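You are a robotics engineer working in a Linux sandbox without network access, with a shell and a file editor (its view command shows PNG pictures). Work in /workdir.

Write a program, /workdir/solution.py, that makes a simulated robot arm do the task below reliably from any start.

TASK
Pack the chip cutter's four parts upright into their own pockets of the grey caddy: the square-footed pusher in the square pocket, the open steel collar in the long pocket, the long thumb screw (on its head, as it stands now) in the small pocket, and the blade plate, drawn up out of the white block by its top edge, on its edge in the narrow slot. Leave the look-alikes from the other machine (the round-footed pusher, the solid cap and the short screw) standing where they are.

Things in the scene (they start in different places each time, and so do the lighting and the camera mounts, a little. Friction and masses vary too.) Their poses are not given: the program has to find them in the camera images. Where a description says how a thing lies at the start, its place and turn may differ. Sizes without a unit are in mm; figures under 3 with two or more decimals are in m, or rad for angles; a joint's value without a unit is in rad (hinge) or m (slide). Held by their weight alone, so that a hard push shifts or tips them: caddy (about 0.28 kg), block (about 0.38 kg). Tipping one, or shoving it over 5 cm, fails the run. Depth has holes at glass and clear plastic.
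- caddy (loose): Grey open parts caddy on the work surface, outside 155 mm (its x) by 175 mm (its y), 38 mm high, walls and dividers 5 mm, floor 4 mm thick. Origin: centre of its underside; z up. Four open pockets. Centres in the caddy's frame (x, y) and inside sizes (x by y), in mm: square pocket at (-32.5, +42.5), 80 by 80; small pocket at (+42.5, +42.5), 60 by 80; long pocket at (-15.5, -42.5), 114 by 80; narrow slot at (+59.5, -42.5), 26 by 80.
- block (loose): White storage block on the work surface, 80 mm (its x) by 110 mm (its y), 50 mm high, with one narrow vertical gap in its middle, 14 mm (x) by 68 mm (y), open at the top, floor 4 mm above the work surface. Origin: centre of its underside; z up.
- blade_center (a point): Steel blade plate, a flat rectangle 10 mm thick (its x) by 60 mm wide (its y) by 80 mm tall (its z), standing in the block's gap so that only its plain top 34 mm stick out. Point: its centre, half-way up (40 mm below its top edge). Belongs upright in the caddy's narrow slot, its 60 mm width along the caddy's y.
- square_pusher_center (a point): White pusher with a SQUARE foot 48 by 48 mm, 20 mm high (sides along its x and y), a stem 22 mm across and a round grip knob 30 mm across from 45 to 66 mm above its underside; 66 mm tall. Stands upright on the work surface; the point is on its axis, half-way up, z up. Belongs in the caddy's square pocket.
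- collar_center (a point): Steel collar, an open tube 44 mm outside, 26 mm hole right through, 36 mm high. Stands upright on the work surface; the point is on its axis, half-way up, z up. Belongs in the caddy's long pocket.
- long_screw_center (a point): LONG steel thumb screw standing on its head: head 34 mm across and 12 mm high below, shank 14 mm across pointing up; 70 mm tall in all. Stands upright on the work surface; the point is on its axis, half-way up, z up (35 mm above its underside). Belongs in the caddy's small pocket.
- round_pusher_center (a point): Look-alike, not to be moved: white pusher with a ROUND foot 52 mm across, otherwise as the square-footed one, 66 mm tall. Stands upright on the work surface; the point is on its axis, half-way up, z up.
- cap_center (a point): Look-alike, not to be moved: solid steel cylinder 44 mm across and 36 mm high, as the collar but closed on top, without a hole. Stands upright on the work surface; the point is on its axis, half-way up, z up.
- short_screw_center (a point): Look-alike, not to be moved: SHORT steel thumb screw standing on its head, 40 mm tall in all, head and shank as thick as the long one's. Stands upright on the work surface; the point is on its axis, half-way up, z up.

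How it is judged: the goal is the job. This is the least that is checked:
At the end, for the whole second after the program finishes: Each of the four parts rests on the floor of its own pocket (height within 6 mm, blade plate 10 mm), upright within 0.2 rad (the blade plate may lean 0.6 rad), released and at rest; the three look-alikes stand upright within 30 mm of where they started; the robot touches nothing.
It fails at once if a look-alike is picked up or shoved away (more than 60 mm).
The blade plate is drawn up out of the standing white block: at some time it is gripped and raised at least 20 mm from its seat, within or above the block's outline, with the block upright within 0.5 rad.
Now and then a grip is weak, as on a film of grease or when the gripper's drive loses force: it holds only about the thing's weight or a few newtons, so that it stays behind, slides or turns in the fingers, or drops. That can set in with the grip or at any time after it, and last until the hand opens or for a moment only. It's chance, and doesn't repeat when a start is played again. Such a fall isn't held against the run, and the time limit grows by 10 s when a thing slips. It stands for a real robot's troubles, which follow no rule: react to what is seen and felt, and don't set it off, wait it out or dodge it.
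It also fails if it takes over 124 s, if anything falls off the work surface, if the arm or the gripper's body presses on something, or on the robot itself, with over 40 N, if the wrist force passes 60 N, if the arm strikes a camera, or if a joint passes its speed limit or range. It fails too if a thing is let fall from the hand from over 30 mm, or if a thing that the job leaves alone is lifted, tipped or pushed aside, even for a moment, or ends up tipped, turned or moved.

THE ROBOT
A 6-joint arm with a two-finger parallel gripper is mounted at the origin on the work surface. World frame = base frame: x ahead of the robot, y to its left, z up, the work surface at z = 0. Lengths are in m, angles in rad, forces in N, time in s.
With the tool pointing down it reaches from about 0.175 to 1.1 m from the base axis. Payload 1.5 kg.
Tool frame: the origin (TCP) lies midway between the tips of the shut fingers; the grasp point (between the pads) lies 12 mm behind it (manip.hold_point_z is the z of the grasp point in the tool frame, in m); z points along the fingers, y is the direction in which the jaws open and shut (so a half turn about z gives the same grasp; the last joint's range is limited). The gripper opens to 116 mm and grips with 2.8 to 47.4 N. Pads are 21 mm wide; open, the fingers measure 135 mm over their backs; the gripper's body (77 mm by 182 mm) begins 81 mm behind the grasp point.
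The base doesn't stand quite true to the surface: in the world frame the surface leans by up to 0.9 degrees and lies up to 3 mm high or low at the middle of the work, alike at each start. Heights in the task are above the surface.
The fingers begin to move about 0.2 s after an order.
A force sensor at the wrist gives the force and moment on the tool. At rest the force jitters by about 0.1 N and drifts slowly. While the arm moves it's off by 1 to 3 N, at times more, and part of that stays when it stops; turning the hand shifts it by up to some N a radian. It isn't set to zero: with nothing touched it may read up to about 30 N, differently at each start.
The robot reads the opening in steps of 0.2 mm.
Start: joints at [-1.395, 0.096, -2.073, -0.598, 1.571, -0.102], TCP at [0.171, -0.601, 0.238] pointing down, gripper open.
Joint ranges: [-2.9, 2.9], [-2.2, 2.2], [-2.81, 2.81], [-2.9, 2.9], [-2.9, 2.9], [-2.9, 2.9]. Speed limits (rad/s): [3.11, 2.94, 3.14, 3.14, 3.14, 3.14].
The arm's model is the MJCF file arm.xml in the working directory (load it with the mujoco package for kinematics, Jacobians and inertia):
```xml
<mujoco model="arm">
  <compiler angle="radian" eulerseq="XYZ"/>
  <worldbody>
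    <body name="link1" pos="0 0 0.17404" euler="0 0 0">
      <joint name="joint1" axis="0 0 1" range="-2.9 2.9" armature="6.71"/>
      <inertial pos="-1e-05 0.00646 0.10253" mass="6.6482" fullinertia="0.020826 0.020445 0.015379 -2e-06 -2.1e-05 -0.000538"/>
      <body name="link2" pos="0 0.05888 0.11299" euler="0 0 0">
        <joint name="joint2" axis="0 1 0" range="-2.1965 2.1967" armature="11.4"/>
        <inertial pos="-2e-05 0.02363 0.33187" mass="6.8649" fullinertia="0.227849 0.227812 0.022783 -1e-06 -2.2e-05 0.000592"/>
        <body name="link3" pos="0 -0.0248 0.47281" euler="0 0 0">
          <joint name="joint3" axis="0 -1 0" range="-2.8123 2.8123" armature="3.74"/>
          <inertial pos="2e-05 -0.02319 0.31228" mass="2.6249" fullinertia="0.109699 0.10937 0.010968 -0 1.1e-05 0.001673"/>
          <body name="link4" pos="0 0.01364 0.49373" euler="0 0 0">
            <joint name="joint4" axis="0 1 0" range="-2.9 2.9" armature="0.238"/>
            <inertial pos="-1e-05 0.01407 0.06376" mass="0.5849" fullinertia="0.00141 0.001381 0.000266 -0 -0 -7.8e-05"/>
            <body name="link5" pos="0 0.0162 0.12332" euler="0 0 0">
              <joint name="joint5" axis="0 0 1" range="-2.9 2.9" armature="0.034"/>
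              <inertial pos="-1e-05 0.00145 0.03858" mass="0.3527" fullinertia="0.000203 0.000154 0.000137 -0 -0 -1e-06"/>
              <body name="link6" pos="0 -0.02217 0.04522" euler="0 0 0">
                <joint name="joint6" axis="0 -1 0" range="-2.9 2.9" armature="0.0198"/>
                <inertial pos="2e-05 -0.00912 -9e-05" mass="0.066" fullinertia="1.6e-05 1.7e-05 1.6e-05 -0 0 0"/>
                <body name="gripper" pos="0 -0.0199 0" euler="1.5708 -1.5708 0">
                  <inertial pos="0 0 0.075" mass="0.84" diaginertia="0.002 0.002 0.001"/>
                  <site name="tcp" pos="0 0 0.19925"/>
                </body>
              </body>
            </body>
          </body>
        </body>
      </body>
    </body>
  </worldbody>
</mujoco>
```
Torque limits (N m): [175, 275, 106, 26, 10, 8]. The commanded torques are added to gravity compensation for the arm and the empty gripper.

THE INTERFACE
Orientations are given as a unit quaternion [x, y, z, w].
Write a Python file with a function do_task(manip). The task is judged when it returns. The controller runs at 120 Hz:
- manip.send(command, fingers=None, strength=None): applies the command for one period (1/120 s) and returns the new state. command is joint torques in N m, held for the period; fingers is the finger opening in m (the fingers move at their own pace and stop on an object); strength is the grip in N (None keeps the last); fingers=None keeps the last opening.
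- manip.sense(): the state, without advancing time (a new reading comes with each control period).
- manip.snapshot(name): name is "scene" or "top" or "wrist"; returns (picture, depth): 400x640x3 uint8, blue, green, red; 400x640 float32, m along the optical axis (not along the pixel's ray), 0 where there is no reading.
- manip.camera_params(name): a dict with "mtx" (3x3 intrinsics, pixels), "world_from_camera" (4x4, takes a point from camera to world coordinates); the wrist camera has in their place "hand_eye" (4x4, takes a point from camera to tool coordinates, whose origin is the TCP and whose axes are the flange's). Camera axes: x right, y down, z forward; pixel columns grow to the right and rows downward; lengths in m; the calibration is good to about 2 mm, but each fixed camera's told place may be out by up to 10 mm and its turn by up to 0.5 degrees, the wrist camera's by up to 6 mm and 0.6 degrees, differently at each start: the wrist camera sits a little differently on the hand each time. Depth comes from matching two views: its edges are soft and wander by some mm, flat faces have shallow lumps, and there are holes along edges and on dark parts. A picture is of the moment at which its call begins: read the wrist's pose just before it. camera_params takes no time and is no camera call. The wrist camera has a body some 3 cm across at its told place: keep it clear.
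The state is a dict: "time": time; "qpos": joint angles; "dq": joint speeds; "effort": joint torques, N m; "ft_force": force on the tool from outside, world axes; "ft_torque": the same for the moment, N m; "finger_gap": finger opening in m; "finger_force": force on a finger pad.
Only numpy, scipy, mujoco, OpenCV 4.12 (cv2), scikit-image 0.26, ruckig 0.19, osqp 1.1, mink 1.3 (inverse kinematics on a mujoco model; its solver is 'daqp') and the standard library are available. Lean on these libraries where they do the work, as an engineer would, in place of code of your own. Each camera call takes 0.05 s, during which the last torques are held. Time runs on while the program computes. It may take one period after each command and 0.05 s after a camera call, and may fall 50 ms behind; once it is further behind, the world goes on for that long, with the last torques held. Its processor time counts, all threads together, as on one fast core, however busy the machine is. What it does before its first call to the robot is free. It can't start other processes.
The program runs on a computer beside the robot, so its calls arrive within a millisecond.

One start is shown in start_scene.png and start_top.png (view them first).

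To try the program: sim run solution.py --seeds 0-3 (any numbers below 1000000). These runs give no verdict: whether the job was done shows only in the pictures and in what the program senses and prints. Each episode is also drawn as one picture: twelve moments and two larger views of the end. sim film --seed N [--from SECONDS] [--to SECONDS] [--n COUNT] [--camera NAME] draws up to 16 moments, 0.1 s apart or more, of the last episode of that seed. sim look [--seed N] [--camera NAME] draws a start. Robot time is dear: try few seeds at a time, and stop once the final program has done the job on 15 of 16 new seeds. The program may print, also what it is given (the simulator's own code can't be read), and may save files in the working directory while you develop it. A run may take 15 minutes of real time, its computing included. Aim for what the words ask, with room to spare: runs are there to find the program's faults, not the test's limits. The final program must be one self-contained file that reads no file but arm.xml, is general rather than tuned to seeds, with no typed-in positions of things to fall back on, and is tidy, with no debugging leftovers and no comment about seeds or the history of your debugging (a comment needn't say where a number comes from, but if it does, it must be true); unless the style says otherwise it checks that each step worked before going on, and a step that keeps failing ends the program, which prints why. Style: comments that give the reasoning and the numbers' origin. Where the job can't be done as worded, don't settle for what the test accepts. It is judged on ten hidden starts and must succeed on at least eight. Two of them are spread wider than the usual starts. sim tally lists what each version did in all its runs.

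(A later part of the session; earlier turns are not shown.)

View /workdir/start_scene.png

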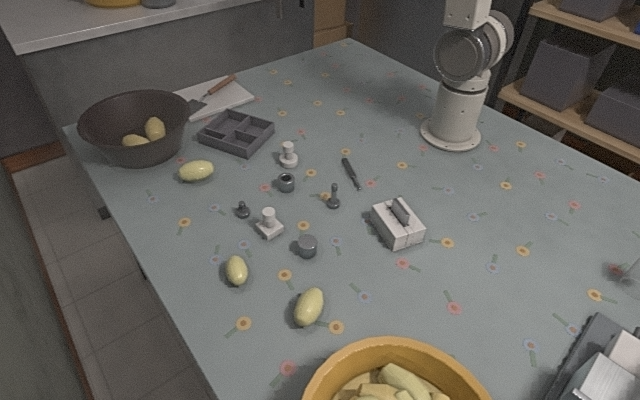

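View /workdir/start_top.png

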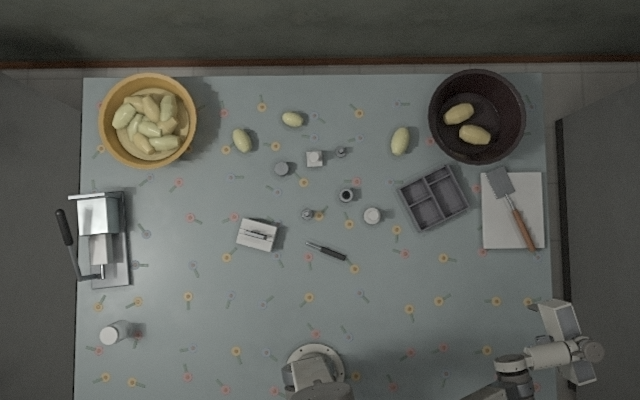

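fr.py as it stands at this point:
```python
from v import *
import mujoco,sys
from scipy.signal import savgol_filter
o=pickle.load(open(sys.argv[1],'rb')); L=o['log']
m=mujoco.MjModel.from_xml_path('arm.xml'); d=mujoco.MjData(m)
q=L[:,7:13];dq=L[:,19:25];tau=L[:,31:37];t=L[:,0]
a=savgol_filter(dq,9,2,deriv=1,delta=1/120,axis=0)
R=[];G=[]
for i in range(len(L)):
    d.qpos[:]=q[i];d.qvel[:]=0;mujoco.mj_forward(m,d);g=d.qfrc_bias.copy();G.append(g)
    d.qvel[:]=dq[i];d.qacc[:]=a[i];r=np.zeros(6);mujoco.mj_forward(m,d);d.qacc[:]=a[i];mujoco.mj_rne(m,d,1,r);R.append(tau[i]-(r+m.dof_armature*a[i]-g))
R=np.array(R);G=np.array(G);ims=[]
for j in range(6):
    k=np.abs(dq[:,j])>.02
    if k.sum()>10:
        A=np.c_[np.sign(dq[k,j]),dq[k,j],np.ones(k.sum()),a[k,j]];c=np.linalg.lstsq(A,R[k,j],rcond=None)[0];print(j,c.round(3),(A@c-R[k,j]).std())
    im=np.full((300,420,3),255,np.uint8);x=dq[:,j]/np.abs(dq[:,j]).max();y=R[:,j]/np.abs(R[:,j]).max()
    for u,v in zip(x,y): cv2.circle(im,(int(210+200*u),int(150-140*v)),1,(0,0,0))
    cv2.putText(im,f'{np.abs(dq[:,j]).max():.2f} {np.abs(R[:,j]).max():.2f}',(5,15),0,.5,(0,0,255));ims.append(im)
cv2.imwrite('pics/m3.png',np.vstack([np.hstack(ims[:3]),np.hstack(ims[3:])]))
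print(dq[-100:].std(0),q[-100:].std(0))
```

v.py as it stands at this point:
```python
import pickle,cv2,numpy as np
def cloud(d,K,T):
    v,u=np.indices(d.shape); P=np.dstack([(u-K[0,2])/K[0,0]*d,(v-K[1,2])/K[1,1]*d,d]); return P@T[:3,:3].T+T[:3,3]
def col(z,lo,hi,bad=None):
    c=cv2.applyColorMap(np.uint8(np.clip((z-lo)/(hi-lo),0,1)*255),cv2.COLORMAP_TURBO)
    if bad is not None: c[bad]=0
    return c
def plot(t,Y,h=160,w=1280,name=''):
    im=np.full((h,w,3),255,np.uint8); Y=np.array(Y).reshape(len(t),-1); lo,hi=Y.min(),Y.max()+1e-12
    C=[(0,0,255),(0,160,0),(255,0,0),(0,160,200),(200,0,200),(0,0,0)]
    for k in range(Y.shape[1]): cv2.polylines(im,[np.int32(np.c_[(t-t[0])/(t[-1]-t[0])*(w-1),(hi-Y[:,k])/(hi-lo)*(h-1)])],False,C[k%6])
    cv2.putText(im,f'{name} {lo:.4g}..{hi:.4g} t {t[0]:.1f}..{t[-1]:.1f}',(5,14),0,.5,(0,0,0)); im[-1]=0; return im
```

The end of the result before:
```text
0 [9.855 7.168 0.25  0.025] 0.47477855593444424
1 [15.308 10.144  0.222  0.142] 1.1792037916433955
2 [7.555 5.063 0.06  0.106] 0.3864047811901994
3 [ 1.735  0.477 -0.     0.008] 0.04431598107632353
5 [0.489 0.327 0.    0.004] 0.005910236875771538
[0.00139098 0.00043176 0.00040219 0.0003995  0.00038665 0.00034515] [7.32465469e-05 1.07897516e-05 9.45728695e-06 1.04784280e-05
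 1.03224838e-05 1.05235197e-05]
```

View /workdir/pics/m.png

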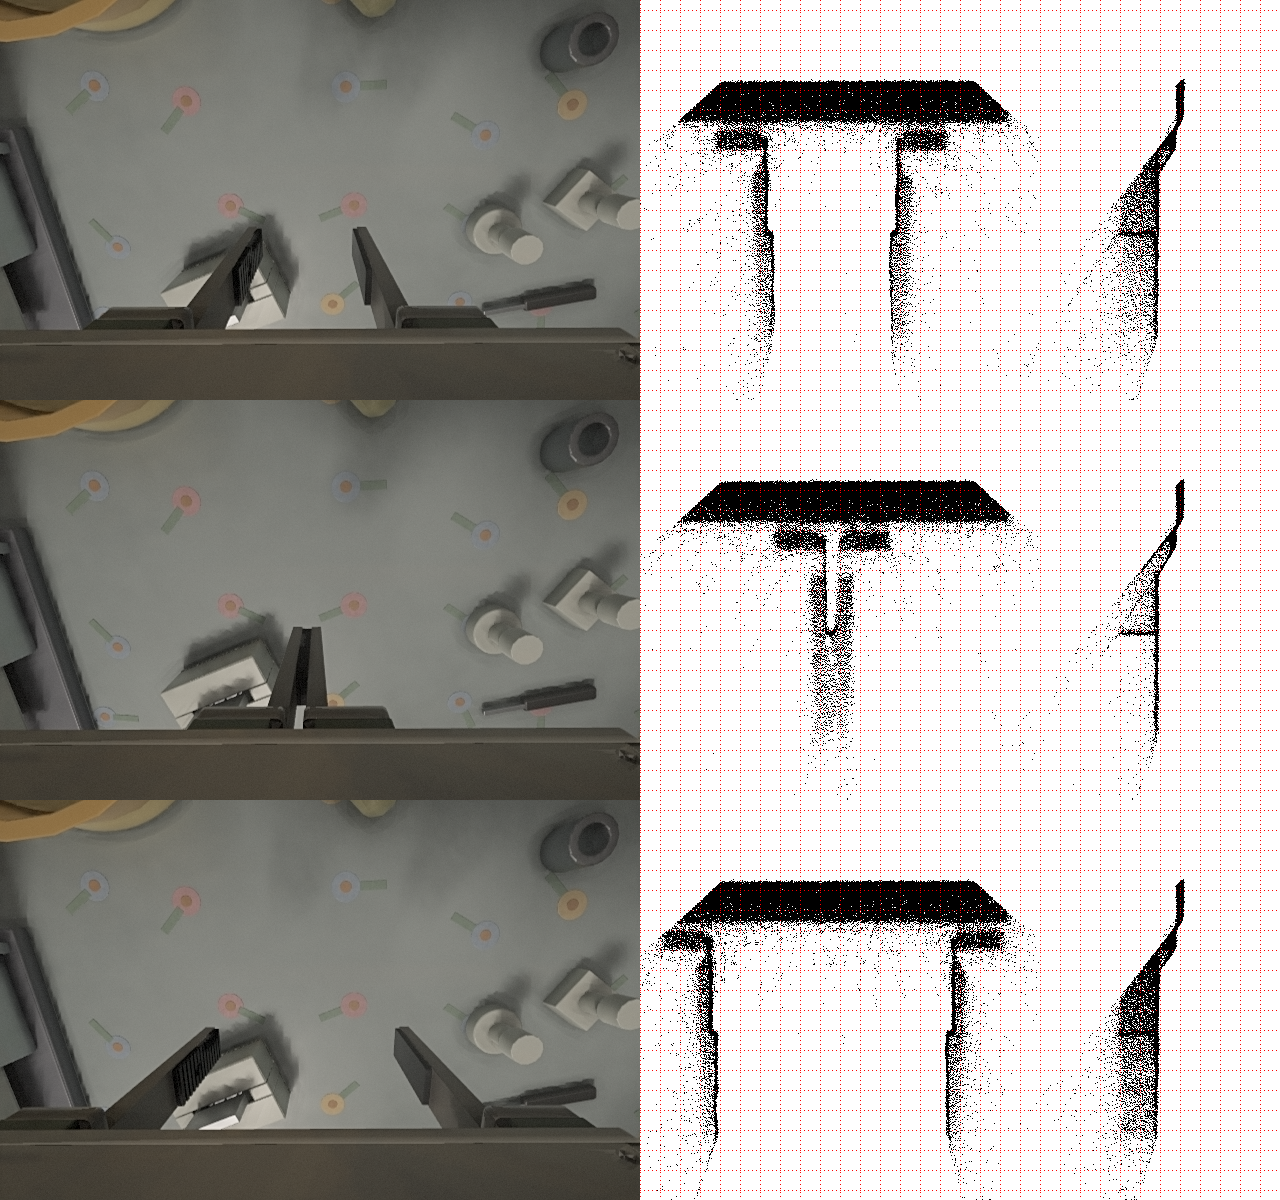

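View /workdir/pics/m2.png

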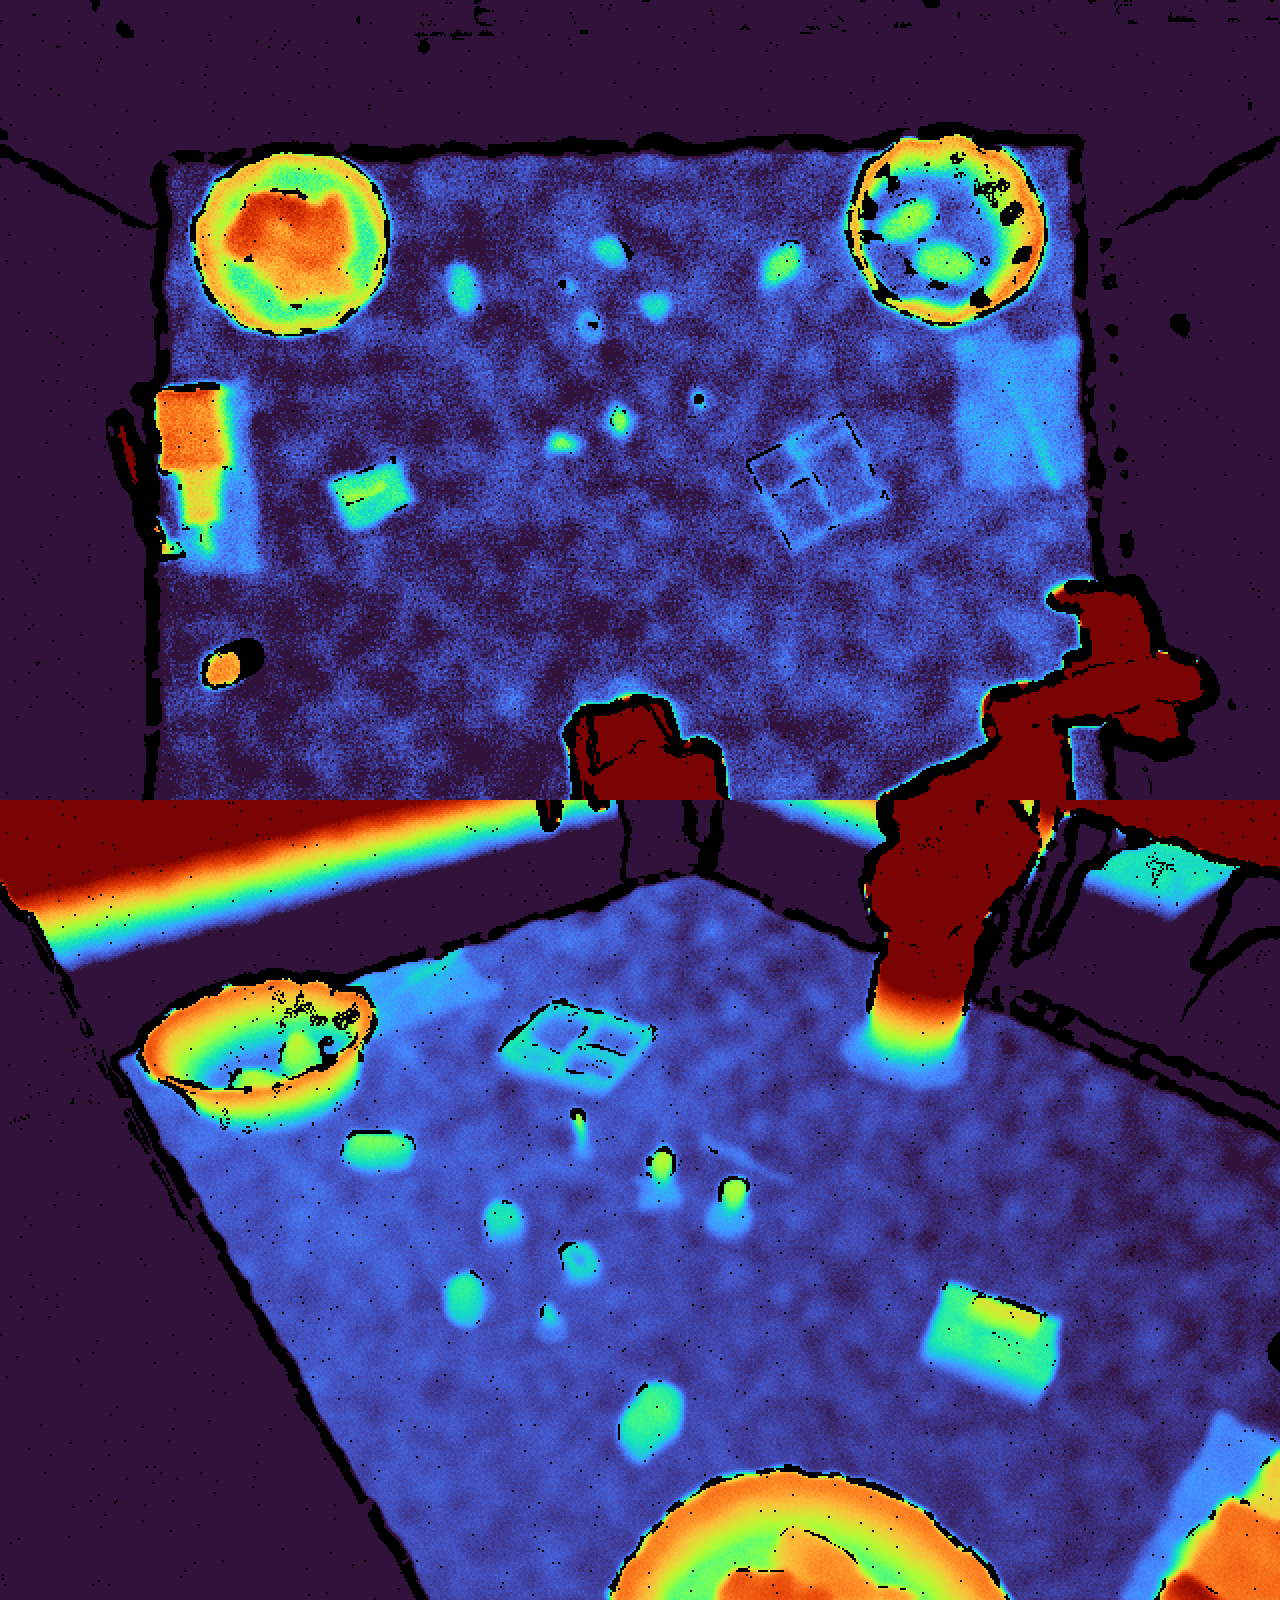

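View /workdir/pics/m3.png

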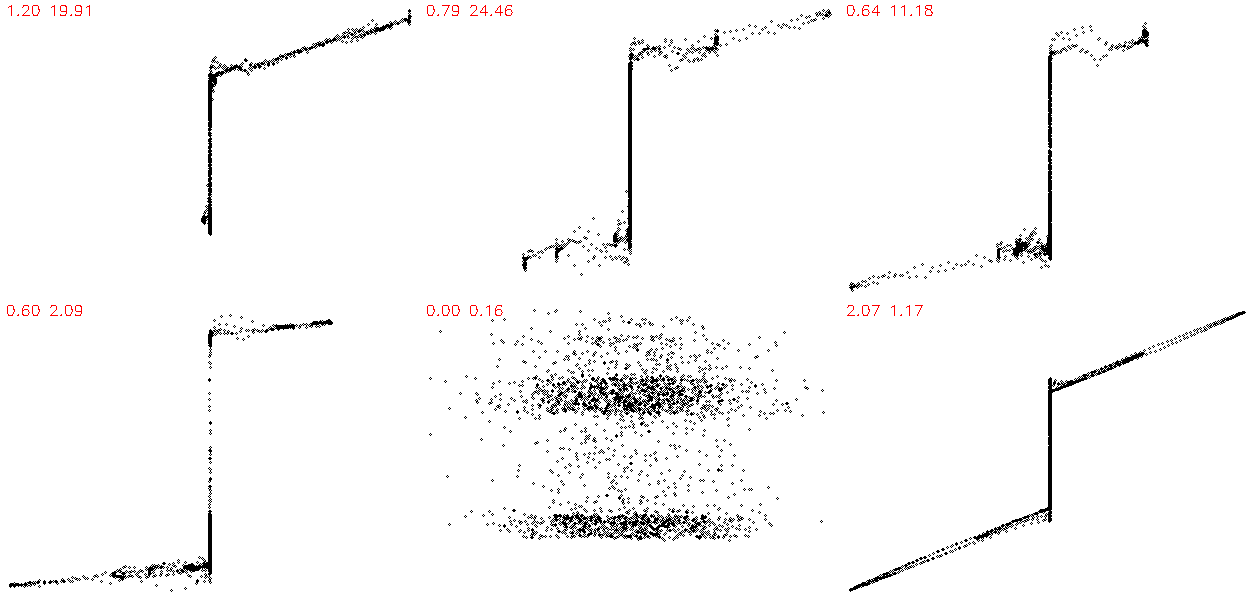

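```bash
cd /workdir; cat > arm_part.py <<'E'
import cv2
import mink
import mujoco
import numpy as np
from ruckig import InputParameter, Ruckig, Trajectory
from scipy.interpolate import CubicSpline
from scipy.optimize import least_squares
from scipy.spatial.transform import Rotation

DT = 1 / 120
MM = 1e-3

def pose(p=(0, 0, 0), R=np.eye(3)):
    T = np.eye(4)
    T[:3, :3], T[:3, 3] = R, p
    return T

def turn(axis, angle):
    return pose(R=Rotation.from_euler(axis, angle).as_matrix())

def apply(T, points):
    return points @ T[:3, :3].T + T[:3, 3]

DOWN = turn('x', np.pi)
inv = np.linalg.inv

class Arm:
    DRY = np.array([9.9, 15.3, 7.6, 1.73, 0.6, 0.49])
    VISCOUS = np.array([7.2, 10.1, 5.1, 0.48, 0.3, 0.33])
    BANDWIDTH = np.array([30, 30, 30, 40, 40, 40.0])
    SPEED = np.array([1.3, 1.3, 1.3, 1.8, 1.8, 2.2])

    def __init__(self, manip):
        self.manip = manip
        self.model = mujoco.MjModel.from_xml_path('arm.xml')
        self.model.opt.gravity[:] = 0
        self.data = mujoco.MjData(self.model)
        self.config = mink.Configuration(self.model)
        self.task = mink.FrameTask('tcp', 'site', position_cost=1.0, orientation_cost=0.3)
        self.base_from_table = np.eye(4)
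        self.integral = np.zeros(6)
        self.state = manip.sense()
        self.q = self.state['qpos'].copy()
        self.log=[]

    def flange(self, q):
        self.data.qpos[:] = q
        mujoco.mj_kinematics(self.model, self.data)
        return pose(self.data.site_xpos[0], self.data.site_xmat[0].reshape(3, 3))

    def solve(self, T, q):
        goal = self.base_from_table @ T
        self.config.update(q)
        self.task.set_target(mink.SE3.from_matrix(goal))
        for _ in range(40):
            if np.abs(self.task.compute_error(self.config)).max() < 2e-5:
                return self.config.q
            step = mink.solve_ik(self.config, [self.task], 1.0, 'daqp', damping=1e-6, limits=[])
            self.config.integrate_inplace(step / max(1, np.abs(step).max() / 0.5), 1.0)
        return None

    def tick(self, v=0.0, a=0.0, **grip):
        s, d = self.state, self.data
        d.qpos[:], d.qvel[:] = s['qpos'], s['dq']
        mujoco.mj_forward(self.model, d)
        e, w = self.q - s['qpos'], self.BANDWIDTH
        inertial = np.zeros(6)
        mujoco.mj_mulM(self.model, d, inertial, a + w * w * e + 1.6 * w * (v - s['dq']))
        friction = 0.85 * self.DRY * np.clip((v + 20 * e) / 0.015, -1, 1) + self.VISCOUS * v
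        self.integral += self.DRY * DT * np.clip((e - np.clip(e, -1e-4, 1e-4)) / 1e-3, -1, 1)
        self.integral = np.clip(self.integral, -0.4 * self.DRY, 0.4 * self.DRY)
        tau = inertial + d.qfrc_bias + friction + self.integral
        z=np.zeros(6)
        self.log.append(np.r_[s['time'],self.q,s['qpos'],v+z,s['dq'],a+z,tau,s['ft_force'],s['ft_torque'],s['finger_gap'],s['finger_force']])
        self.state = self.manip.send(tau, **grip)

    def wait(self, seconds, **grip):
        for _ in range(round(seconds / DT)):
            self.tick(**grip)

    def follow(self, knots, speed=0.6, ramp=0.3):
        knots = np.array(knots)
        tips = np.array([self.flange(q)[:3, 3] for q in knots])
        step = np.maximum(np.linalg.norm(np.diff(tips, axis=0), axis=1) / speed,
                          np.abs(np.diff(knots, axis=0) / self.SPEED).max(axis=1))
        s = np.r_[0, np.cumsum(step + 1e-6)]
        path = CubicSpline(s, knots)
        goal, clock = InputParameter(1), Trajectory(1)
        goal.target_position = [s[-1]]
        goal.max_velocity, goal.max_acceleration, goal.max_jerk = [1], [1 / ramp], [8 / ramp]
        Ruckig(1).calculate(goal, clock)
        for t in np.arange(DT, clock.duration + DT, DT):
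            (u,), (du,), (ddu,) = clock.at_time(min(t, clock.duration))
            self.q = path(u)
            self.tick(path(u, 1) * du, path(u, 2) * du * du + path(u, 1) * ddu)
E
cat arm_part.py > p2.py; cat >> p2.py <<'E'
import pickle,time
def camera_at(target,dist,yaw,lean,HE):
    # tool pose; camera axis through target
    T=turn('z',yaw)@DOWN@turn('y',lean)
    C=T@HE
    T[:3,3]=np.array(target)-C[:3,2]*dist-C[:3,3]
    return T
def do_task(manip):
    A=Arm(manip); out={'views':[]}
    for n in ('top',): out[n]=(manip.snapshot(n),manip.camera_params(n))
    out['wp']=wp=manip.camera_params('wrist'); HE=wp['hand_eye']
    A.state=manip.sense()
    V=[turn('z',a)@pose((.58,0,.26))@DOWN for a in (-.7,0,.7)]
    V+=[camera_at((.57,0,0),.38,y,l,HE) for y,l in ((1.9,.5),(0,-.15),(-1.9,.5),(-1.2,0),(0,.24))]
    V+=[camera_at((.5,y,0),.33,0,0.24,HE) for y in (-.3,.3)]
    for T in V:
        t=time.process_time(); q=A.solve(T,A.q); print(q.round(2),T[:3,3].round(2),round(time.process_time()-t,4))
        A.follow([A.q,q]); A.wait(.15)
        out['views'].append((A.flange(A.state['qpos']),manip.snapshot('wrist'),A.state['finger_gap'])); A.state=manip.sense()
    out['log']=np.array(A.log)
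    pickle.dump(out,open('data/p2_%d.pkl'%(wp['hand_eye'][0,3]*1e6+abs(A.log[0][37])*1000),'wb'))
E
sim run p2.py --seeds 2-4; ls data; for f in data/p2*; do python fr.py $f; done; python -c "
from v import *
import glob
o=pickle.load(open(glob.glob('data/p2*')[0],'rb')); wp=o['wp']
R=[]
for T,(im,d),g in o['views']:
    P=cloud(d,wp['mtx'],T@wp['hand_eye'])
    R.append(np.hstack([im,col(P[...,2],-.01,.08,d==0)]))
cv2.imwrite('pics/m.png',np.vstack(R[:4]));cv2.imwrite('pics/m2.png',np.vstack([R[4],R[5],R[8],R[9]]))
L=o['log'];t=L[:,0]
cv2.imwrite('pics/m3.png',np.vstack([plot(t,L[:,1:7]-L[:,7:13],h=250,name='err'),plot(t,L[:,13:19],name='v'),plot(t,L[:,31:34],name='tau'),plot(t,L[:,34:37],name='tau'),plot(t,L[:,37:40],name='F')]))
"
```

View /workdir/pics/m.png

View /workdir/pics/m2.png

View /workdir/pics/m3.png

```text
seed 2: ran (15.16 s)
  peaks (forces smoothed over 0.04 s; joint_speed as a share of its limit): {'wrist_N': 1.98, 'joint_speed': 0.7}
  printed:
    [-0.81 -0.03 -2.15 -0.55  1.57 -0.11] [ 0.44 -0.37  0.26] 0.0003
    [-0.11 -0.03 -2.15 -0.55  1.57 -0.11] [0.58 0.   0.26] 0.0
    [ 0.59 -0.03 -2.15 -0.55  1.57 -0.11] [0.44 0.37 0.26] 0.0
    [-0.38  0.22 -2.02 -0.32  1.94 -2.34] [ 0.59 -0.07  0.18] 0.0
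    [-0.09  0.2  -2.03 -0.51  1.56 -0.09] [0.62 0.   0.18] 0.0008
    [ 0.18  0.24 -2.02 -0.43  1.14  2.13] [0.6  0.07 0.18] 0.0
    [-0.14  0.08 -2.21 -0.72  1.57  1.06] [ 0.58 -0.02  0.19] 0.0
    [-0.12 -0.   -2.44 -1.11  1.6  -0.12] [0.54 0.   0.19] 0.0
    [-0.74  0.14 -2.41 -1.16  1.73 -0.73] [ 0.47 -0.3   0.14] 0.0
    [ 0.51  0.17 -2.4  -1.21  1.46  0.49] [0.47 0.3  0.14] 0.0007
seed 3: ran (15.16 s)
  peaks (forces smoothed over 0.04 s; joint_speed as a share of its limit): {'wrist_N': 1.99, 'joint_speed': 0.7}
  printed:
    [-0.81 -0.03 -2.15 -0.55  1.57 -0.11] [ 0.44 -0.37  0.26] 0.0
    [-0.11 -0.03 -2.15 -0.55  1.57 -0.11] [0.58 0.   0.26] 0.0
    [ 0.59 -0.03 -2.15 -0.55  1.57 -0.11] [0.44 0.37 0.26] 0.0
    [-0.38  0.22 -2.02 -0.32  1.94 -2.34] [ 0.59 -0.07  0.18] 0.0
    [-0.09  0.2  -2.03 -0.51  1.56 -0.09] [0.62 0.   0.18] 0.0
    [ 0.18  0.24 -2.02 -0.43  1.14  2.13] [0.6  0.07 0.18] 0.0001
    [-0.14  0.08 -2.21 -0.72  1.57  1.06] [ 0.58 -0.02  0.19] 0.0
    [-0.12 -0.   -2.44 -1.11  1.6  -0.12] [0.54 0.   0.19] 0.0
    [-0.74  0.14 -2.41 -1.16  1.73 -0.73] [ 0.47 -0.3   0.14] 0.0
    [ 0.51  0.17 -2.4  -1.21  1.46  0.49] [0.47 0.3  0.14] 0.0008
seed 4: ran (15.16 s)
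  peaks (forces smoothed over 0.04 s; joint_speed as a share of its limit): {'wrist_N': 1.99, 'joint_speed': 0.7}
  printed:
    [-0.81 -0.03 -2.15 -0.55  1.57 -0.11] [ 0.44 -0.37  0.26] 0.0009
    [-0.11 -0.03 -2.15 -0.55  1.57 -0.11] [0.58 0.   0.26] 0.0
    [ 0.59 -0.03 -2.15 -0.55  1.57 -0.11] [0.44 0.37 0.26] 0.0
    [-0.38  0.22 -2.02 -0.32  1.94 -2.34] [ 0.59 -0.07  0.18] 0.0004
    [-0.09  0.2  -2.03 -0.51  1.56 -0.09] [0.62 0.   0.18] 0.0
    [ 0.18  0.24 -2.02 -0.43  1.14  2.13] [0.6  0.07 0.18] 0.0008
    [-0.14  0.08 -2.21 -0.72  1.57  1.06] [ 0.58 -0.02  0.19] 0.0003
    [-0.12 -0.   -2.44 -1.11  1.6  -0.12] [0.54 0.   0.19] 0.0
    [-0.74  0.14 -2.41 -1.16  1.73 -0.73] [ 0.47 -0.3   0.14] 0.0
    [ 0.51  0.17 -2.4  -1.21  1.46  0.49] [0.47 0.3  0.14] 0.0
seed 2 drawn, picture: /workdir/pics/film_5_2.png
seed 3 drawn, picture: /workdir/pics/film_5_3.png
seed 4 drawn, picture: /workdir/pics/film_5_4.png
3 run
p0.pkl
p1.pkl
p2_73124.pkl
p2_76435.pkl
p2_81900.pkl
0 [10.031  7.31  -0.04   0.028] 0.5704976231553417
1 [14.748 12.132  0.04   0.026] 0.500117768332838
2 [ 7.426  5.785 -0.055  0.016] 0.18787788859329865
3 [ 1.712  0.546 -0.006  0.   ] 0.02451226932276002
4 [0.575 0.413 0.    0.007] 0.008306346984079655
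5 [0.488 0.328 0.001 0.004] 0.013012271035233294
[0.53413455 0.01077718 0.00491387 0.02030881 0.11577548 0.50357923] [0.18373491 0.00348818 0.00153136 0.00654888 0.04071769 0.17955443]
0 [10.037  7.306 -0.045  0.029] 0.5755219963482514
1 [14.747 12.141  0.041  0.024] 0.5017920547342072
2 [ 7.42   5.826 -0.05   0.017] 0.18609741115904155
3 [ 1.713  0.545 -0.006  0.   ] 0.025002989340782766
4 [0.575 0.413 0.    0.007] 0.008258853954484759
5 [0.487 0.328 0.001 0.004] 0.014722663751396787
[0.53410284 0.01077333 0.00495872 0.02026089 0.11580377 0.50369297] [0.1837393  0.0034796  0.0015382  0.00655281 0.04071691 0.17954829]
0 [10.035  7.307 -0.044  0.029] 0.5727346810173463
1 [14.742 12.166  0.041  0.016] 0.4922811472929173
2 [ 7.42   5.811 -0.054  0.018] 0.20225510404881072
3 [ 1.712  0.547 -0.006  0.   ] 0.02513306350725467
4 [0.575 0.413 0.    0.007] 0.00830160806243932
5 [0.488 0.328 0.001 0.004] 0.013641708463002023
[0.53414928 0.01081906 0.00492627 0.02025107 0.11581056 0.50364308] [0.18373756 0.00348382 0.00153347 0.00654828 0.04071719 0.17955558]
```

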